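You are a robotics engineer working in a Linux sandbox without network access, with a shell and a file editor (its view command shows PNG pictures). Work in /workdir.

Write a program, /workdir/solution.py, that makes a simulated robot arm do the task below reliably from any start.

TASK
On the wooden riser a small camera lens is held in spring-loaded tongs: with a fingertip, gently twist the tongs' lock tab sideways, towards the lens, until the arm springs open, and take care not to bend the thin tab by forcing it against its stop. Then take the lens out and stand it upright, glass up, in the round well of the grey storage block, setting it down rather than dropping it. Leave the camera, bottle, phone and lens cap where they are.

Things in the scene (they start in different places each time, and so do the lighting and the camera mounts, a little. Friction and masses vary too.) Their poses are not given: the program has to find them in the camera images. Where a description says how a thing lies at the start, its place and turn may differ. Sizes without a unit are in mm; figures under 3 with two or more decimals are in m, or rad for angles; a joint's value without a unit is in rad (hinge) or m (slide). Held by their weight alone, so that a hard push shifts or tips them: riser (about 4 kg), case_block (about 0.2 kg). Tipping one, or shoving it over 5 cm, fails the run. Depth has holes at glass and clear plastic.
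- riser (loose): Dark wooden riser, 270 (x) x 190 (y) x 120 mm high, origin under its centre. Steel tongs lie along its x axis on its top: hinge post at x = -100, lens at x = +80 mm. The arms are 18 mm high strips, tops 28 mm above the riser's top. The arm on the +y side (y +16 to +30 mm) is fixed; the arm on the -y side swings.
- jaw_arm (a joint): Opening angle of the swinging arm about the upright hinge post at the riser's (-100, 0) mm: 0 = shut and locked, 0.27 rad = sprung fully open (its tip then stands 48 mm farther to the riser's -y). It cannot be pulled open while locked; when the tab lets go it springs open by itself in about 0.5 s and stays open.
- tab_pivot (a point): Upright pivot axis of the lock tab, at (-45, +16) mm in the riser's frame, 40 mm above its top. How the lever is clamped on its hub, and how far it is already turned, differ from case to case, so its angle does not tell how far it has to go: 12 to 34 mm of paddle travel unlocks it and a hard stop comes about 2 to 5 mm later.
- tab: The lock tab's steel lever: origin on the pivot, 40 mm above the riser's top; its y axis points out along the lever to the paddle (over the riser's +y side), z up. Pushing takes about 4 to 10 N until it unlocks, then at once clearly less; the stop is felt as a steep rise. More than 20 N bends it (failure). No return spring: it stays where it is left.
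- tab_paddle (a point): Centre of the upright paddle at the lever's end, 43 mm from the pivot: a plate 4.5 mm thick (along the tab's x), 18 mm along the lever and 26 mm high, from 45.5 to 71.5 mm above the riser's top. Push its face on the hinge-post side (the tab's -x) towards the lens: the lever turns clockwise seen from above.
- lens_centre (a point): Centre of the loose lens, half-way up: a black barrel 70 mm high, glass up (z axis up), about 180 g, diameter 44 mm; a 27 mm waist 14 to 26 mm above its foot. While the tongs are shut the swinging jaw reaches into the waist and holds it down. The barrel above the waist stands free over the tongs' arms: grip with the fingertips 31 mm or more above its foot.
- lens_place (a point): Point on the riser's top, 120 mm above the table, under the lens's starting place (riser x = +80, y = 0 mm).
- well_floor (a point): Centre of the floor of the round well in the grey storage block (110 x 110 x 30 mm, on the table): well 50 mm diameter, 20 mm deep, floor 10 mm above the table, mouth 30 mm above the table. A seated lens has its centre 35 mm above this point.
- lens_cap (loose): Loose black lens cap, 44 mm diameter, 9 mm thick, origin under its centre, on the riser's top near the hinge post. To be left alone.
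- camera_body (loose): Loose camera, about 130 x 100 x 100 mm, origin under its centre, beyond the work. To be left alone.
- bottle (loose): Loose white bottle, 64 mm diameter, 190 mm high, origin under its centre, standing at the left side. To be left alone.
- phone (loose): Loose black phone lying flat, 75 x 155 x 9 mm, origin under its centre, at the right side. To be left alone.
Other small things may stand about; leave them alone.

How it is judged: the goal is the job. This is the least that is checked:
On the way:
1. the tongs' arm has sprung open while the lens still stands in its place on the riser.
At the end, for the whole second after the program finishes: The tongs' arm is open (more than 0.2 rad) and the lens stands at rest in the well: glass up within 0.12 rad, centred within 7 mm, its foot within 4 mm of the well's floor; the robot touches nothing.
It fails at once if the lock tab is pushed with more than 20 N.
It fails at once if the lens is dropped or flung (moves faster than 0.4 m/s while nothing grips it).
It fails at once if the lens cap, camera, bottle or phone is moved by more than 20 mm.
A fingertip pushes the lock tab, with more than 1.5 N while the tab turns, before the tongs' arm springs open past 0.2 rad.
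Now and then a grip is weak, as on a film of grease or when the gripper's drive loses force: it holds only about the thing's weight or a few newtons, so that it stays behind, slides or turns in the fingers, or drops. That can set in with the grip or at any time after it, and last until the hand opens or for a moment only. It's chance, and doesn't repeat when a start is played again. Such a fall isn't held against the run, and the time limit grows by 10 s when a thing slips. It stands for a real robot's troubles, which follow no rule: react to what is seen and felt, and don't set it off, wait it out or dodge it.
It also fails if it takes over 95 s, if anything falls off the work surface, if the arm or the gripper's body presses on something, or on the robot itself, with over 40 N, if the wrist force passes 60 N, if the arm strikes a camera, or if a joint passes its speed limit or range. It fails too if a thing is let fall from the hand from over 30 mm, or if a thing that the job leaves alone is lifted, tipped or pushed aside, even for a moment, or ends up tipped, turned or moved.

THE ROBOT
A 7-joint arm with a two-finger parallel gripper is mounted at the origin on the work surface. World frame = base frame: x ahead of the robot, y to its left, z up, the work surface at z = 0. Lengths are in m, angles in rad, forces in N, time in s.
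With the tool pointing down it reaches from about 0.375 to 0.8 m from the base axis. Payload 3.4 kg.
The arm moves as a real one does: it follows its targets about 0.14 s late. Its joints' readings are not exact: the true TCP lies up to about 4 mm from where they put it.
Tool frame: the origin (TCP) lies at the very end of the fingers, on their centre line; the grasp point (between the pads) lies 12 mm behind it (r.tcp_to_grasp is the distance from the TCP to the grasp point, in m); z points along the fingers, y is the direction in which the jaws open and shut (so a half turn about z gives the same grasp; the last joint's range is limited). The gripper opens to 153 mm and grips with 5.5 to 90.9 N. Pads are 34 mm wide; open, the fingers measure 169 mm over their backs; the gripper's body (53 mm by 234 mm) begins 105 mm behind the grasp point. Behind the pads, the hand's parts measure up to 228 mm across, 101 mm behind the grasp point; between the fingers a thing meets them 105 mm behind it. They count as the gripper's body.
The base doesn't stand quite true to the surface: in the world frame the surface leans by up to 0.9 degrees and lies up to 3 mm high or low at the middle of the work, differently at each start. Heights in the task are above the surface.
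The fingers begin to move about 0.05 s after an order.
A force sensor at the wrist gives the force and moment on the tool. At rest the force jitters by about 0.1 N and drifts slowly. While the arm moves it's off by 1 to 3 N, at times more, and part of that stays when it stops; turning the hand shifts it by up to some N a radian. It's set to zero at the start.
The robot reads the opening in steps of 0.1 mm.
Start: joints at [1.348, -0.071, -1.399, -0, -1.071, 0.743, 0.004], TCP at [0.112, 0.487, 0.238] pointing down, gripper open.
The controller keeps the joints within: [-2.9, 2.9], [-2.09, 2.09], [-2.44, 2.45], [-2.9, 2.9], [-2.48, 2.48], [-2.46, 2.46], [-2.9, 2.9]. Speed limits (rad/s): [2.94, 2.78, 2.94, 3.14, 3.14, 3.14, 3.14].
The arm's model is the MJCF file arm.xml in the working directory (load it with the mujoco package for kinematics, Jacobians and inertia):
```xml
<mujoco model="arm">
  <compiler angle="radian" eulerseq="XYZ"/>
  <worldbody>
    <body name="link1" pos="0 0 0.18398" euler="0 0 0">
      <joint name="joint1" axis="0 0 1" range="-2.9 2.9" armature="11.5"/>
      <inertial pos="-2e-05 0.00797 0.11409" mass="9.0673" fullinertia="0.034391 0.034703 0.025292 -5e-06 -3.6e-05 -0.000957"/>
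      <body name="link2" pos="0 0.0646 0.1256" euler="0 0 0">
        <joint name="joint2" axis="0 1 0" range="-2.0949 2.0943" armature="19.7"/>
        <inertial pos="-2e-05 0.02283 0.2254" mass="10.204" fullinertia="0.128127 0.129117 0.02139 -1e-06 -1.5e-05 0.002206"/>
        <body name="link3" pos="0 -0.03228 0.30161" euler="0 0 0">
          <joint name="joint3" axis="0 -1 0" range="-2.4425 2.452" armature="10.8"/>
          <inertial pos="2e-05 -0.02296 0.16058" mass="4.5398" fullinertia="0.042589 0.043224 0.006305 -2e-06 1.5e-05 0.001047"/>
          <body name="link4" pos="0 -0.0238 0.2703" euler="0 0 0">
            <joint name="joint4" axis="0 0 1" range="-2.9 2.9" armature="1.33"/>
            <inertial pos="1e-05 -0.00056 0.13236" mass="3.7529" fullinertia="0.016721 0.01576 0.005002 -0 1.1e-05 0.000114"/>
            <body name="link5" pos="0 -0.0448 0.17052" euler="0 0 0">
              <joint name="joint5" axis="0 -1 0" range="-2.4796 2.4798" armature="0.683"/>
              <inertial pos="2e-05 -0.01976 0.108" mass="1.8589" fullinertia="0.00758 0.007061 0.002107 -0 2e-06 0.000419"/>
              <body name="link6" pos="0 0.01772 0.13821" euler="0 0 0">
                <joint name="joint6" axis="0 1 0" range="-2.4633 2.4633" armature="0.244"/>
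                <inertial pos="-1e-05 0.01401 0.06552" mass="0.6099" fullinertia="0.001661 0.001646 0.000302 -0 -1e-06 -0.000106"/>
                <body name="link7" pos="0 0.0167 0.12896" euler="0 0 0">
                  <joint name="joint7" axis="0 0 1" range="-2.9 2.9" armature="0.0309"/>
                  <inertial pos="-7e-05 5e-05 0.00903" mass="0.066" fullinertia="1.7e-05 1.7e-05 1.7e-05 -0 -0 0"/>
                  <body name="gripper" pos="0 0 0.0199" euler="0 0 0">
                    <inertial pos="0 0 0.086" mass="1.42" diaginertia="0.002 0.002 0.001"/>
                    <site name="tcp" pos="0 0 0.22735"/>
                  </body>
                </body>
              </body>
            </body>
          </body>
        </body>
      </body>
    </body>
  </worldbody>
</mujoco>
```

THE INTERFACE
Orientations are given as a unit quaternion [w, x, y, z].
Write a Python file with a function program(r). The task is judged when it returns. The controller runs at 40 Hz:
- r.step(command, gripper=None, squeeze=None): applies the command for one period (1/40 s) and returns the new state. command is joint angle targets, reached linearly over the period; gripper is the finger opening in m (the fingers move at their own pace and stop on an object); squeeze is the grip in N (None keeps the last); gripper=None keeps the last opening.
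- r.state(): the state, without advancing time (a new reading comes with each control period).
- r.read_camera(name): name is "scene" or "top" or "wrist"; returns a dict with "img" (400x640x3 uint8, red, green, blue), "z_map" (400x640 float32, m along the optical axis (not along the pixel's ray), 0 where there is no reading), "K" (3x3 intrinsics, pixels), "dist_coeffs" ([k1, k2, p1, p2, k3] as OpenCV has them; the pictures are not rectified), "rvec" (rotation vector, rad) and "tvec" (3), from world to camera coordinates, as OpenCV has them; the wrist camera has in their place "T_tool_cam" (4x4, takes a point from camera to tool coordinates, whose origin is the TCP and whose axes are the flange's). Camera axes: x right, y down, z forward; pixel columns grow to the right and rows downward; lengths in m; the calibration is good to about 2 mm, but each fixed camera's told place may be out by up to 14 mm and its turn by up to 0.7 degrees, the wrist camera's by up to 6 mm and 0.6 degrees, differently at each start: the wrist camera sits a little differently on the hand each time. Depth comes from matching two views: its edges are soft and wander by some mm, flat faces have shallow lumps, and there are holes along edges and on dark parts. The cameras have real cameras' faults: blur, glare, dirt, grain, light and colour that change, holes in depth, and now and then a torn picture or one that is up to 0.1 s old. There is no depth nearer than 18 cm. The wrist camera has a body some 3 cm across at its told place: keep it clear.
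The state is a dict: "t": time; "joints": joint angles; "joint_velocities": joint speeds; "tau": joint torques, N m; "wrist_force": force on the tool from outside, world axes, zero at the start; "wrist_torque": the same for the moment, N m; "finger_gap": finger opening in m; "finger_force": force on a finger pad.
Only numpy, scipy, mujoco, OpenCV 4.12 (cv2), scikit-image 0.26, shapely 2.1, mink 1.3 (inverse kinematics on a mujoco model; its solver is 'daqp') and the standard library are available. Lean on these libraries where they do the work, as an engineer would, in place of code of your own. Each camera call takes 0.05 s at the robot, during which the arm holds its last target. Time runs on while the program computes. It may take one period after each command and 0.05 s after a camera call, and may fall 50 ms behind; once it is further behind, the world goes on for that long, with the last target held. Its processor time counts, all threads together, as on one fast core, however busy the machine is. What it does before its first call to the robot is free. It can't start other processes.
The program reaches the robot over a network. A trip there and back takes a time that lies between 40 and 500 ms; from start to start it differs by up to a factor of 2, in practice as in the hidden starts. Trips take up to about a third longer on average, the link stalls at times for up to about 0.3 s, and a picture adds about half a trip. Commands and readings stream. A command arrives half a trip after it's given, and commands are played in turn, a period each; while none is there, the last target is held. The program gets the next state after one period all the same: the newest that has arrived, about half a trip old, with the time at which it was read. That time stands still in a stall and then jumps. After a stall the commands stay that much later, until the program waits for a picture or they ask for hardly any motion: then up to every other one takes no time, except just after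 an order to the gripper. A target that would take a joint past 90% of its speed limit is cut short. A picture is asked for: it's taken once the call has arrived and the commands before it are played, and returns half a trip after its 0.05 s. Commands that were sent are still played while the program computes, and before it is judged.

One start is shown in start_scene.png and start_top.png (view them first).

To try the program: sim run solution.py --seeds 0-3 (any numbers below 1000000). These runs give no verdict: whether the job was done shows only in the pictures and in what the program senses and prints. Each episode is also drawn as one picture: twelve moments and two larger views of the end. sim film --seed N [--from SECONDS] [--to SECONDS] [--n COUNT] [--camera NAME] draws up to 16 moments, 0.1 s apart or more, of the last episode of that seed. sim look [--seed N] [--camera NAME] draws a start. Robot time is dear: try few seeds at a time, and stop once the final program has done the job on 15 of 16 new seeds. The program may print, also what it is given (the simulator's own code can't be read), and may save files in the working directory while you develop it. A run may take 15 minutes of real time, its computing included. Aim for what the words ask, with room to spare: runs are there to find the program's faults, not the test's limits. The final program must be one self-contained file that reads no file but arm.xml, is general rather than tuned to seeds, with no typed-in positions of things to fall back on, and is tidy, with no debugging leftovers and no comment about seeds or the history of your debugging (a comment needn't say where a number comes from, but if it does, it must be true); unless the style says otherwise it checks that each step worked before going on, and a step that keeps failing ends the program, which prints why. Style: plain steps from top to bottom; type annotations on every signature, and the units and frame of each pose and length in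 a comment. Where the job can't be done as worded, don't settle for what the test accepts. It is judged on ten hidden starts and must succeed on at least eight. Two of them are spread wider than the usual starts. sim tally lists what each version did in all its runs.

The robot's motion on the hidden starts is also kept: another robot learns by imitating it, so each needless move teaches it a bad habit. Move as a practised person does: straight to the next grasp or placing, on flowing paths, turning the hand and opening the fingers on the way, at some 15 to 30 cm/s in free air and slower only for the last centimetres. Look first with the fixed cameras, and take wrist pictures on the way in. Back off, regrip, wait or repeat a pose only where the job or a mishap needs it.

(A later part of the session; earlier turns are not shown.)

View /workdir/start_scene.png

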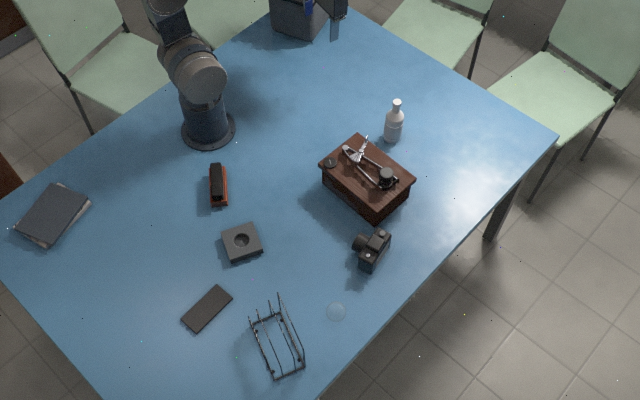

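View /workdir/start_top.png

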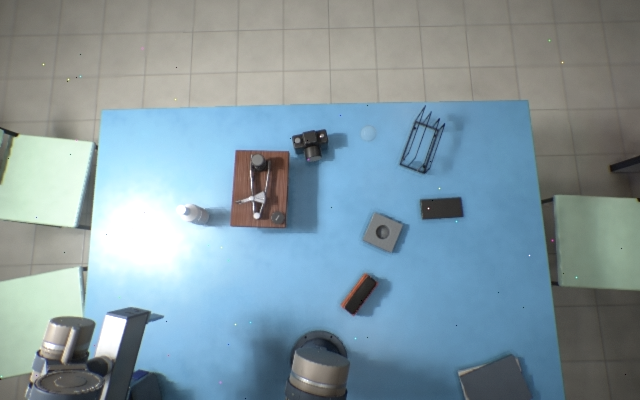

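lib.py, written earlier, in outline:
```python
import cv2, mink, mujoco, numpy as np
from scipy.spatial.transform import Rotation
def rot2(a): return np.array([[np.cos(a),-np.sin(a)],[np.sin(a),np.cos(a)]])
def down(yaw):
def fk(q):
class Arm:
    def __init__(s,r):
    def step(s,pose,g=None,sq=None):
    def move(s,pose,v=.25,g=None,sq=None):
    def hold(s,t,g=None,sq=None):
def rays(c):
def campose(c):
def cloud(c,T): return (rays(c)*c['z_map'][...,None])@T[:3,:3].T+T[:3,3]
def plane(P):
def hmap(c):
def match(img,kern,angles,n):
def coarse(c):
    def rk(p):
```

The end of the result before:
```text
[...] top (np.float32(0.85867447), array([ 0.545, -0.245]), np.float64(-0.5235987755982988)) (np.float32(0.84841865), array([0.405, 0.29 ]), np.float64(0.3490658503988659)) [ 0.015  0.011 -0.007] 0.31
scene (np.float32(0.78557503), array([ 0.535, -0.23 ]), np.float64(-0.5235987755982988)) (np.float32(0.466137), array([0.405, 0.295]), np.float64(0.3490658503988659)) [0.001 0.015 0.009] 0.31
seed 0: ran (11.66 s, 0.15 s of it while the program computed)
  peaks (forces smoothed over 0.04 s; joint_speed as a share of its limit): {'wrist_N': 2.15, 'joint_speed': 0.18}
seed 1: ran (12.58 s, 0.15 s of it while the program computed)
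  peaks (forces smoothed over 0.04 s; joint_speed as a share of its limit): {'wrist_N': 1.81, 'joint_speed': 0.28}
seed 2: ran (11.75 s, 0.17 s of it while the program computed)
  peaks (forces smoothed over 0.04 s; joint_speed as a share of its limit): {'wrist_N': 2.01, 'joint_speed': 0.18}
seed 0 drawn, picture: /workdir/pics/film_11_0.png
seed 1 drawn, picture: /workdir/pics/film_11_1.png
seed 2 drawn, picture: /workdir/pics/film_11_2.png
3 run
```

```bash
cd /workdir; cat > v1.py <<'E'
from lib import *
import glob,pickle
D=[pickle.load(open(f,'rb')) for f in sorted(glob.glob('data/p1*'))]
cv2.imwrite('m.png',np.vstack([np.hstack([d['w'][i]['img'][...,::-1] for d in D]) for i in range(1,6)]))
def hm(c):
    P=cloud(c,fk(c['st']['joints'])@c['T_tool_cam']);h=cv2.applyColorMap(np.clip((P[...,2]+.01)/.22*255,0,255).astype(np.uint8),cv2.COLORMAP_TURBO);h[c['z_map']==0]=0;return h
cv2.imwrite('m2.png',np.vstack([np.hstack([hm(d['w'][i]) for d in D]) for i in range(1,6)]))
for d in D:
  for c in d['w']: print((fk(c['st']['joints'])[:3,3]-c['cmd'][:3]).round(4),c['st']['wrist_force'].round(1),c['st']['finger_gap'],c['st']['joints'].round(2))
E
python v1.py
```

View /workdir/m.png

View /workdir/m2.png

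View /workdir/pics/film_11_0.png

```text
[0.0001 0.0001 0.0002] [0.  0.1 0.3] 0.152877 [ 1.35 -0.07 -1.4   0.   -1.07  0.74  0.  ]
[-0.0004  0.0002 -0.0001] [ 0.5 -0.1  0.2] 0.152877 [ 0.36  0.16 -1.07 -0.   -0.98  0.94 -0.74]
[0.0002 0.0002 0.0001] [-0.1  0.   0. ] 0.059998 [ 0.4   0.16 -1.16  0.   -0.97  0.86 -0.7 ]
[0.0003 0.0001 0.0002] [-0.1 -0.4  0.2] 0.039955000000000004 [ 0.41  0.17 -1.21 -0.   -0.95  0.81 -0.69]
[-0.0006  0.0005 -0.0003] [ 0.2 -0.2  0.2] 0.080041 [ 0.2   0.32 -1.04 -0.   -0.88  0.91 -0.9 ]
[ 0.0001  0.0004 -0.0001] [-0.  -0.2 -0.1] 0.080041 [-0.16  0.14 -1.22 -0.   -0.97  0.81 -1.26]
[-0. -0. -0.] [ 0.  -0.2  0.1] 0.152877 [ 1.35 -0.07 -1.4   0.   -1.07  0.74  0.  ]
[-0.0004  0.0002 -0.    ] [ 1.  -0.2 -0.2] 0.152877 [ 0.31  0.13 -1.09 -0.   -0.99  0.93 -0.63]
[0.0002 0.0001 0.0001] [ 0.8 -0.3 -0. ] 0.059998 [ 0.35  0.14 -1.18  0.   -0.97  0.85 -0.59]
[0.0003 0.0001 0.0003] [ 0.6 -0.2 -0.1] 0.039955000000000004 [ 0.36  0.16 -1.23 -0.   -0.95  0.8  -0.58]
[-0.0004  0.0005 -0.0004] [0.8 0.2 0. ] 0.080041 [ 0.14  0.26 -1.09 -0.   -0.91  0.88 -0.8 ]
[-0.      0.0003 -0.0001] [ 1.  -0.2 -0.1] 0.080041 [-0.35  0.25 -1.1  -0.   -0.91  0.87 -1.29]
[-0.0001 -0.0001 -0.0002] [ 0.  0. -0.] 0.152877 [ 1.35 -0.07 -1.4   0.   -1.07  0.74  0.  ]
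[-0.0002  0.0003 -0.0001] [0.5 1.1 0.2] 0.152877 [-0.13 -0.09 -1.29 -0.   -1.1   0.84 -2.02]
[ 0.0001 -0.0001 -0.    ] [ 0.8  0.8 -0. ] 0.059998 [-0.11 -0.17 -1.46 -0.   -1.13  0.73 -1.99]
[0.0008 0.0002 0.001 ] [0.8 0.9 0.2] 0.039955000000000004 [-0.09 -0.18 -1.54  0.   -1.12  0.67 -1.97]
[-0.0011  0.0001 -0.0003] [ 0.   0.8 -0.2] 0.080041 [-0.1   0.21 -1.15  0.   -0.93  0.85 -1.98]
[ 0.0001 -0.0004 -0.0001] [ 0.7  0.7 -0.1] 0.080041 [ 0.42  0.13 -1.23  0.   -0.98  0.81 -1.47]
```

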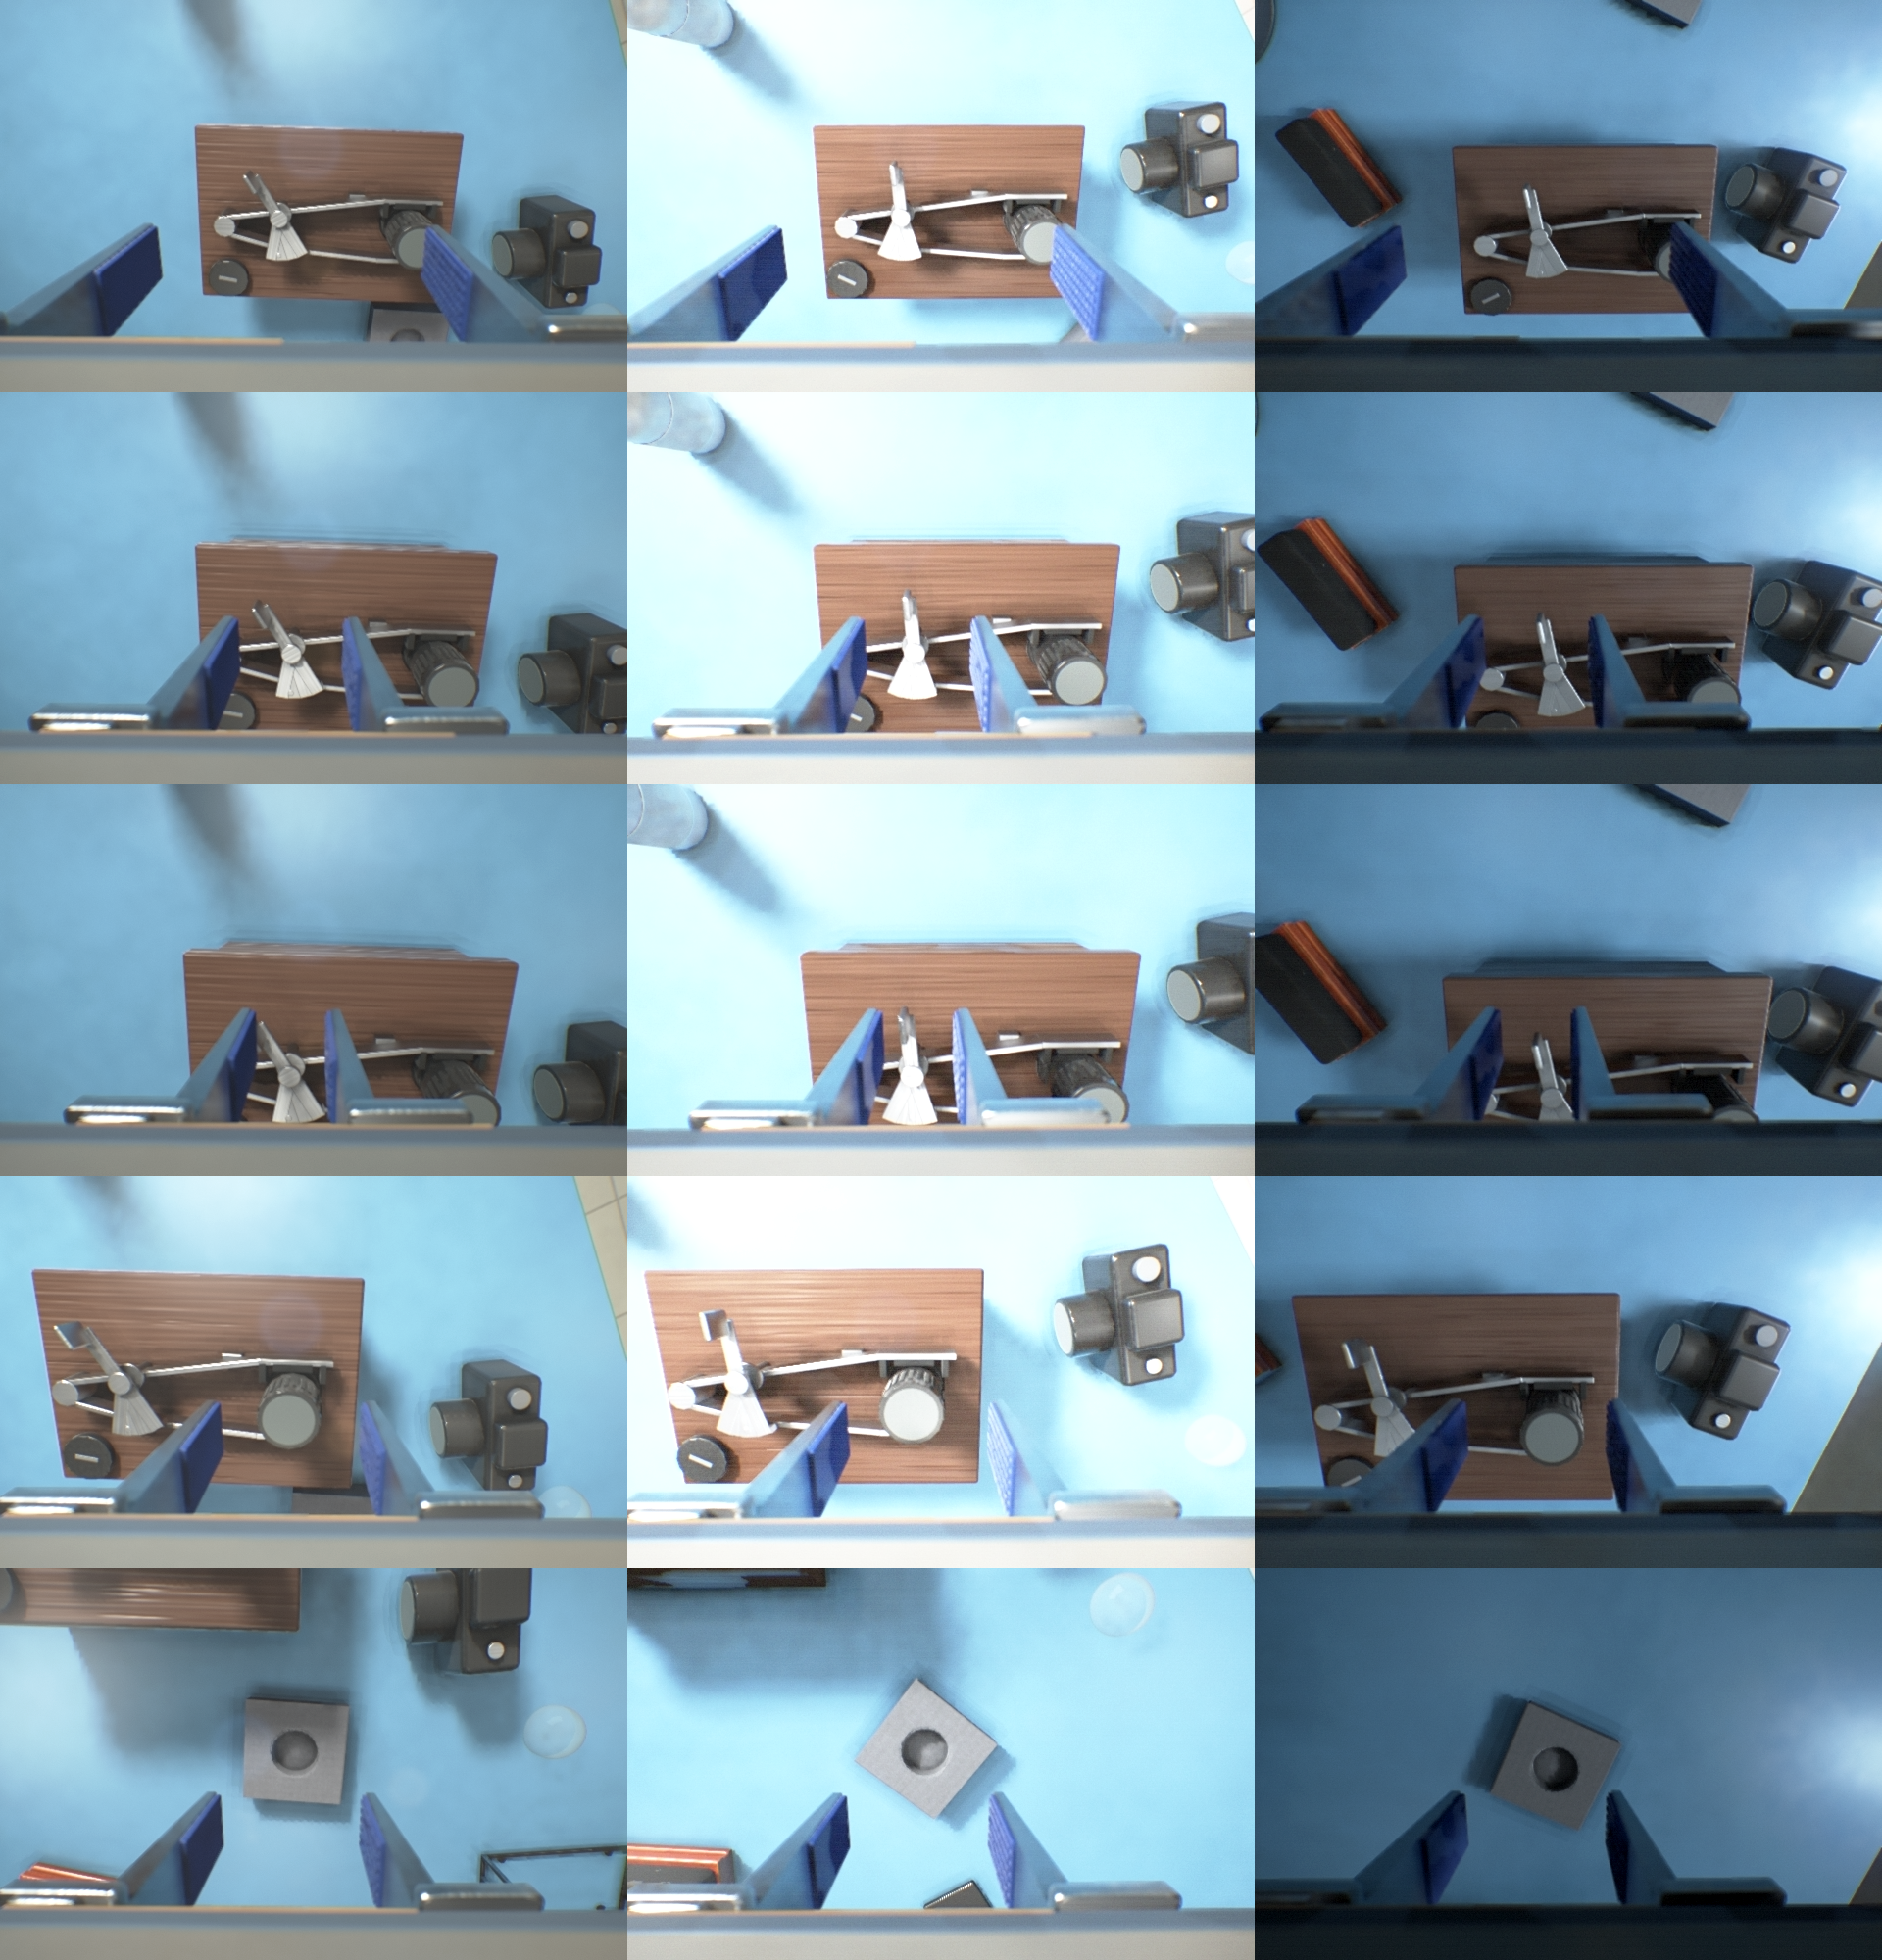

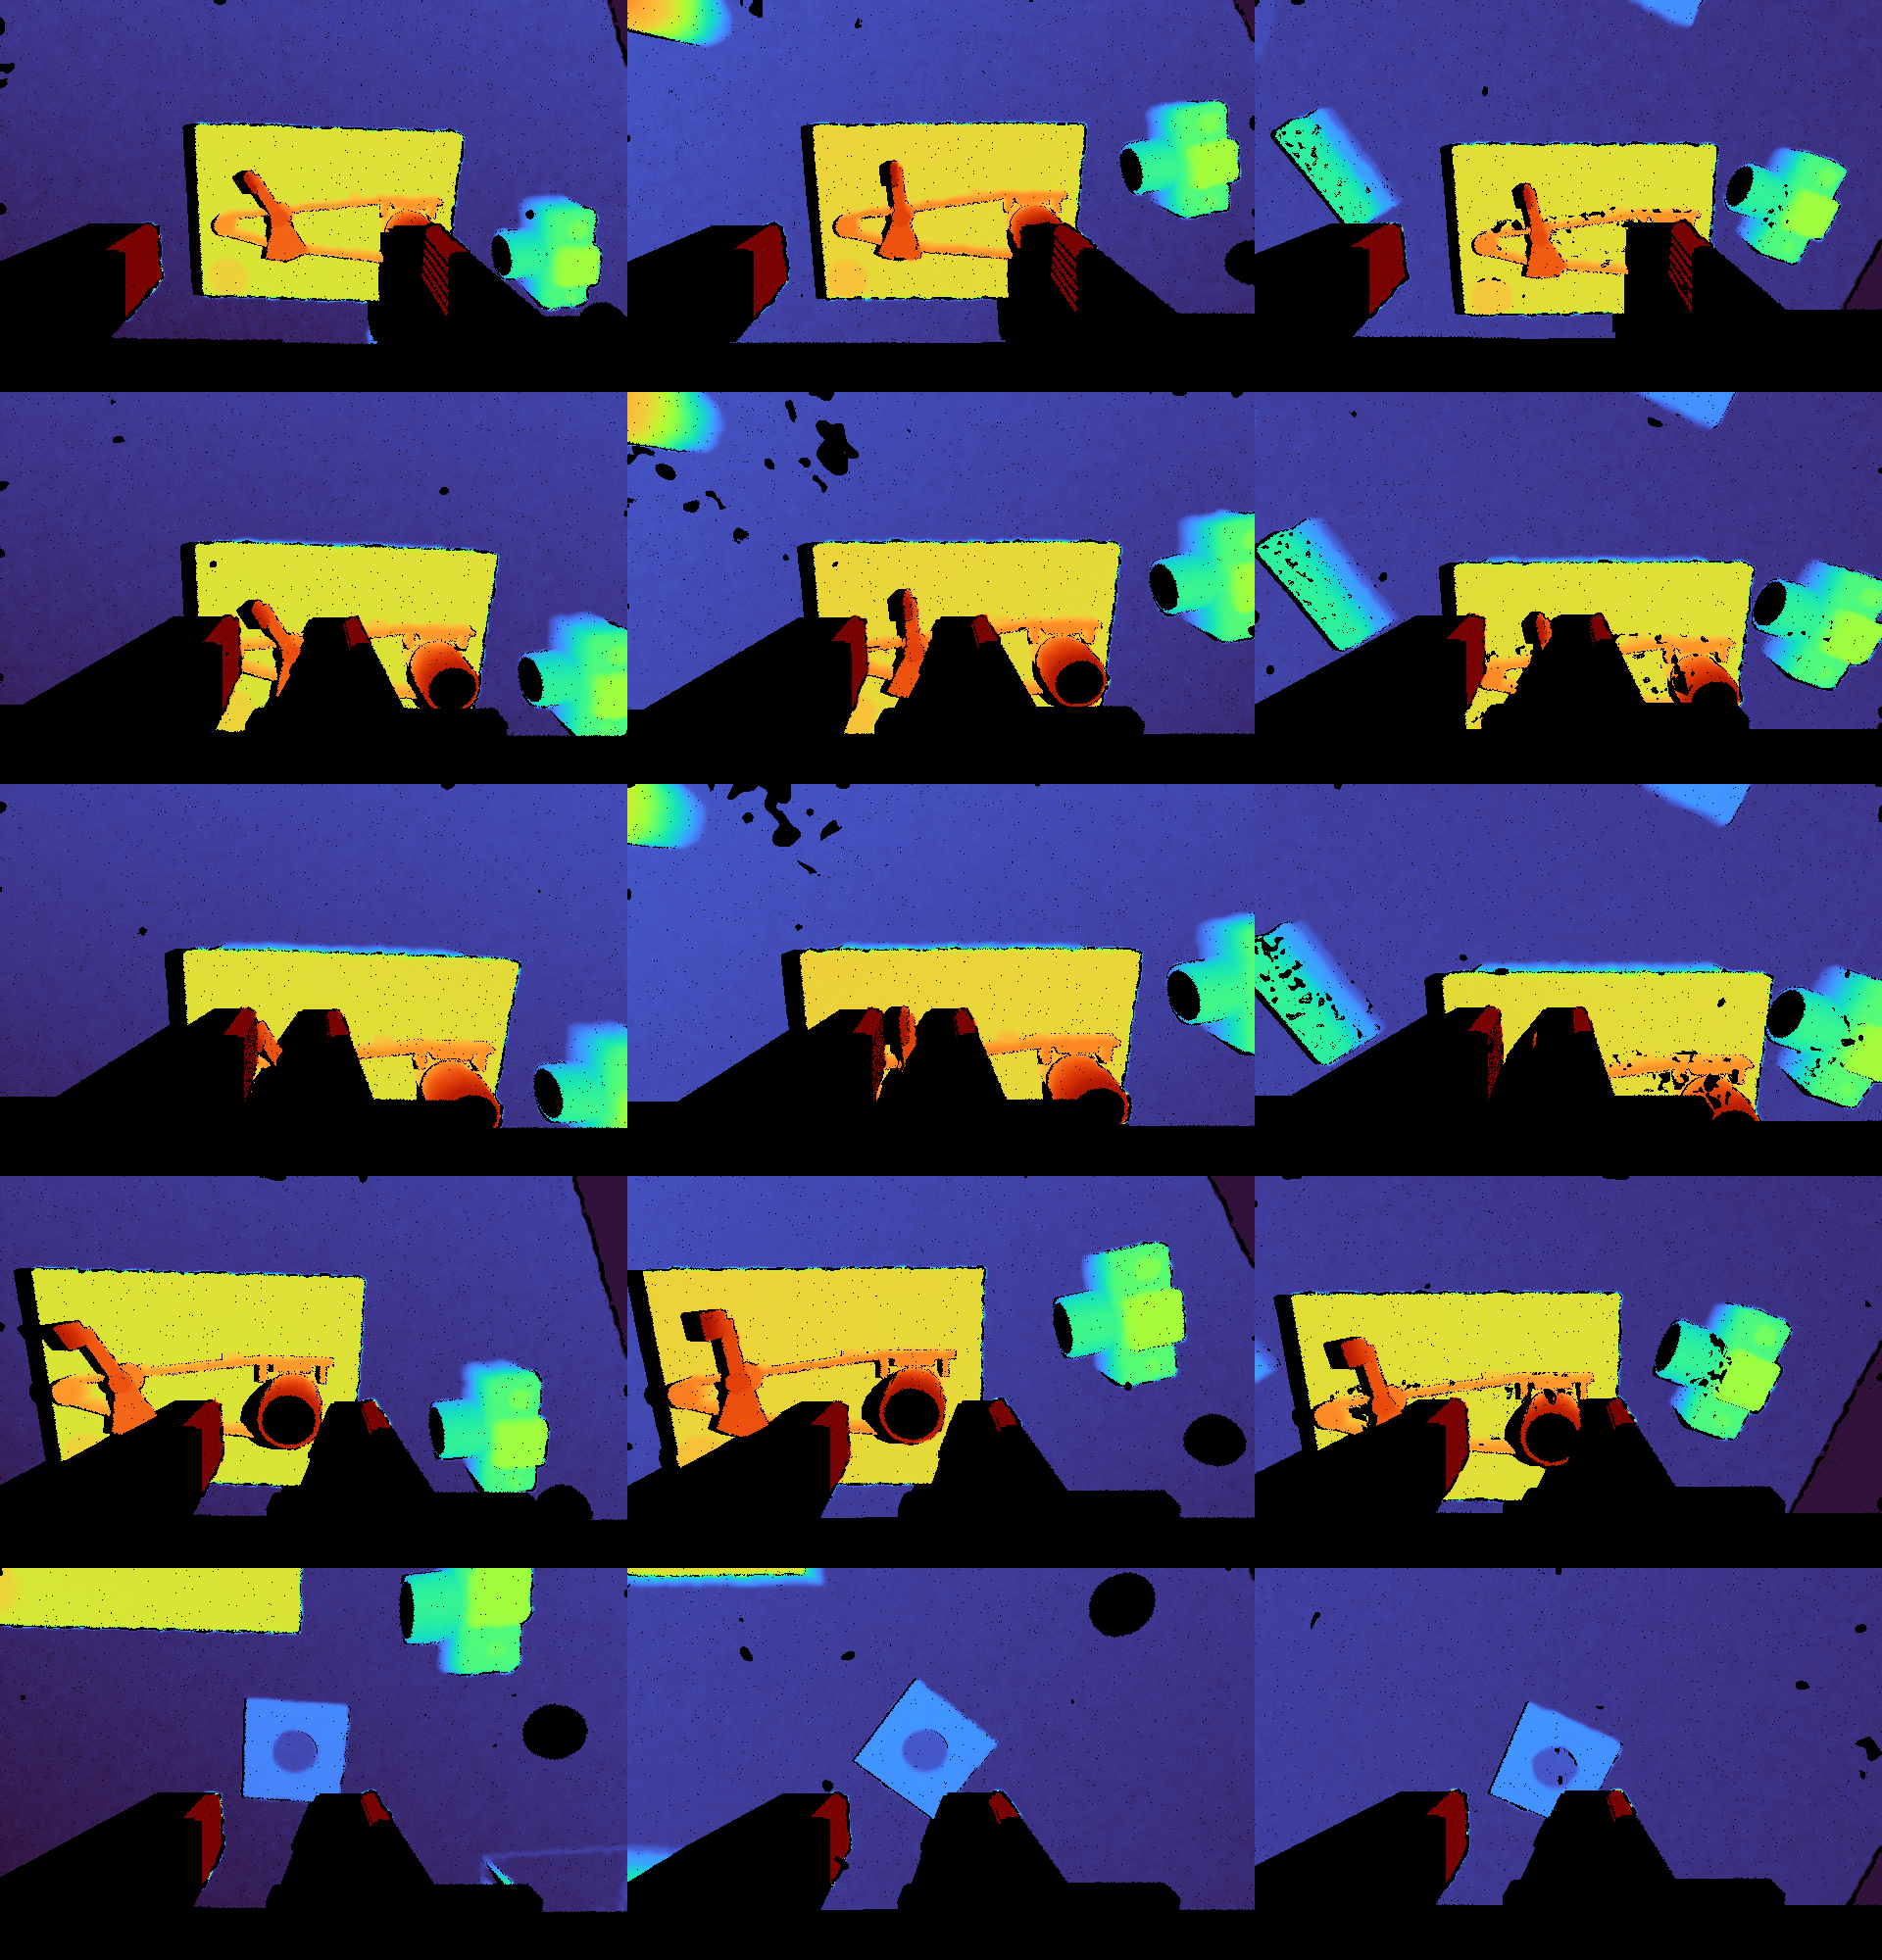

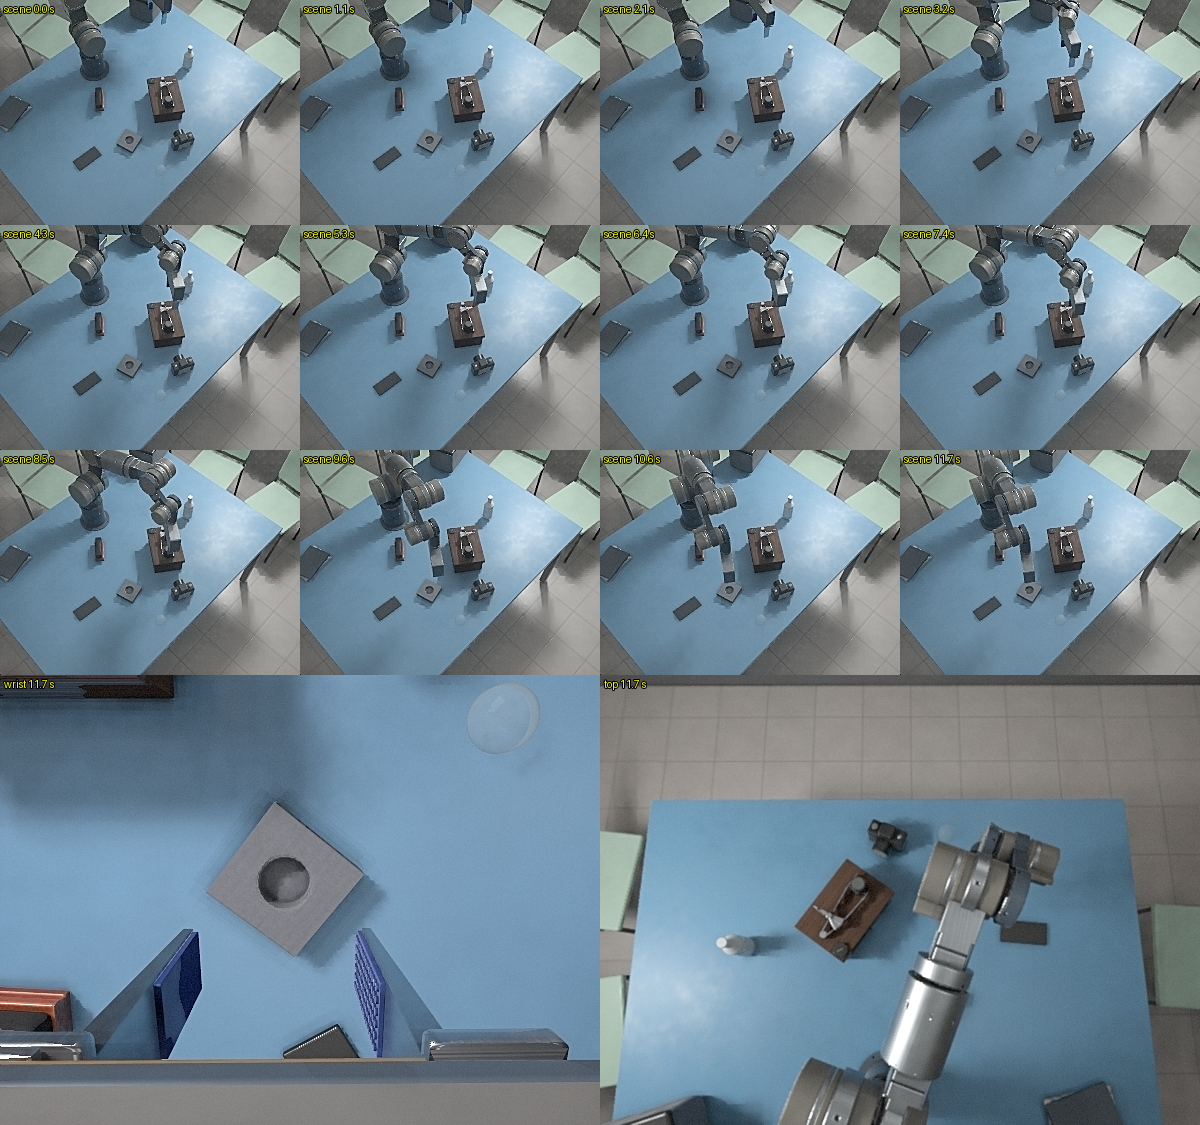

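```bash
cd /workdir; cat > v2.py <<'E'
from lib import *
import glob,pickle
D=[pickle.load(open(f,'rb')) for f in sorted(glob.glob('data/p1*'))]
def plot(a,b,col,ra,rb,s=6):
    im=np.full((int((rb[1]-rb[0])*s),int((ra[1]-ra[0])*s),3),255,np.uint8)
    for t in range(-100,100,10):
        cv2.line(im,(int((t-ra[0])*s),0),(int((t-ra[0])*s),999),(0,0,0) if t==0 else (200,200,200));cv2.line(im,(0,int((t-rb[0])*s)),(999,int((t-rb[0])*s)),(0,0,0) if t==0 else (200,200,200))
    for x,y,c in zip(a,b,col): cv2.circle(im,(int((x-ra[0])*s),int((y-rb[0])*s)),1,tuple(map(int,c)),-1)
    return cv2.copyMakeBorder(im,2,2,2,2,0)
rows=[]
for d in D:
    c=d['w'][1];P=cloud(c,c['T_tool_cam'])*1e3;g=c['st']['finger_gap']*500
    row=[]
    for sg in(1,-1):
        k=(c['z_map']>0)&(P[...,2]<15)&(sg*P[...,1]>30);p=P[k];p[:,1]=sg*p[:,1]-g
        col=cv2.applyColorMap(np.clip((p[:,2]+40)*5,0,255).astype(np.uint8)[:,None],cv2.COLORMAP_TURBO)[:,0]
        col2=cv2.applyColorMap(np.clip((p[:,1]+10)*10,0,255).astype(np.uint8)[:,None],cv2.COLORMAP_TURBO)[:,0]
        row+=[plot(p[:,1],p[:,0],col,(-15,25),(-30,30)),plot(p[:,0],p[:,2],col2,(-30,30),(-45,15)),plot(p[:,1],p[:,2],col,(-15,25),(-45,15))]
    rows.append(np.hstack(row))
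cv2.imwrite('m.png',np.vstack(rows))
cv2.imwrite('m2.png',np.vstack([np.hstack([cv2.resize(d['w'][i]['img'][210:350,a:a+110,::-1],None,fx=4,fy=4,interpolation=cv2.INTER_CUBIC) for i,a in((0,70),(0,400),(1,70),(1,400))]) for d in D]))
E
python v2.py
```

View /workdir/m.png

View /workdir/m2.png

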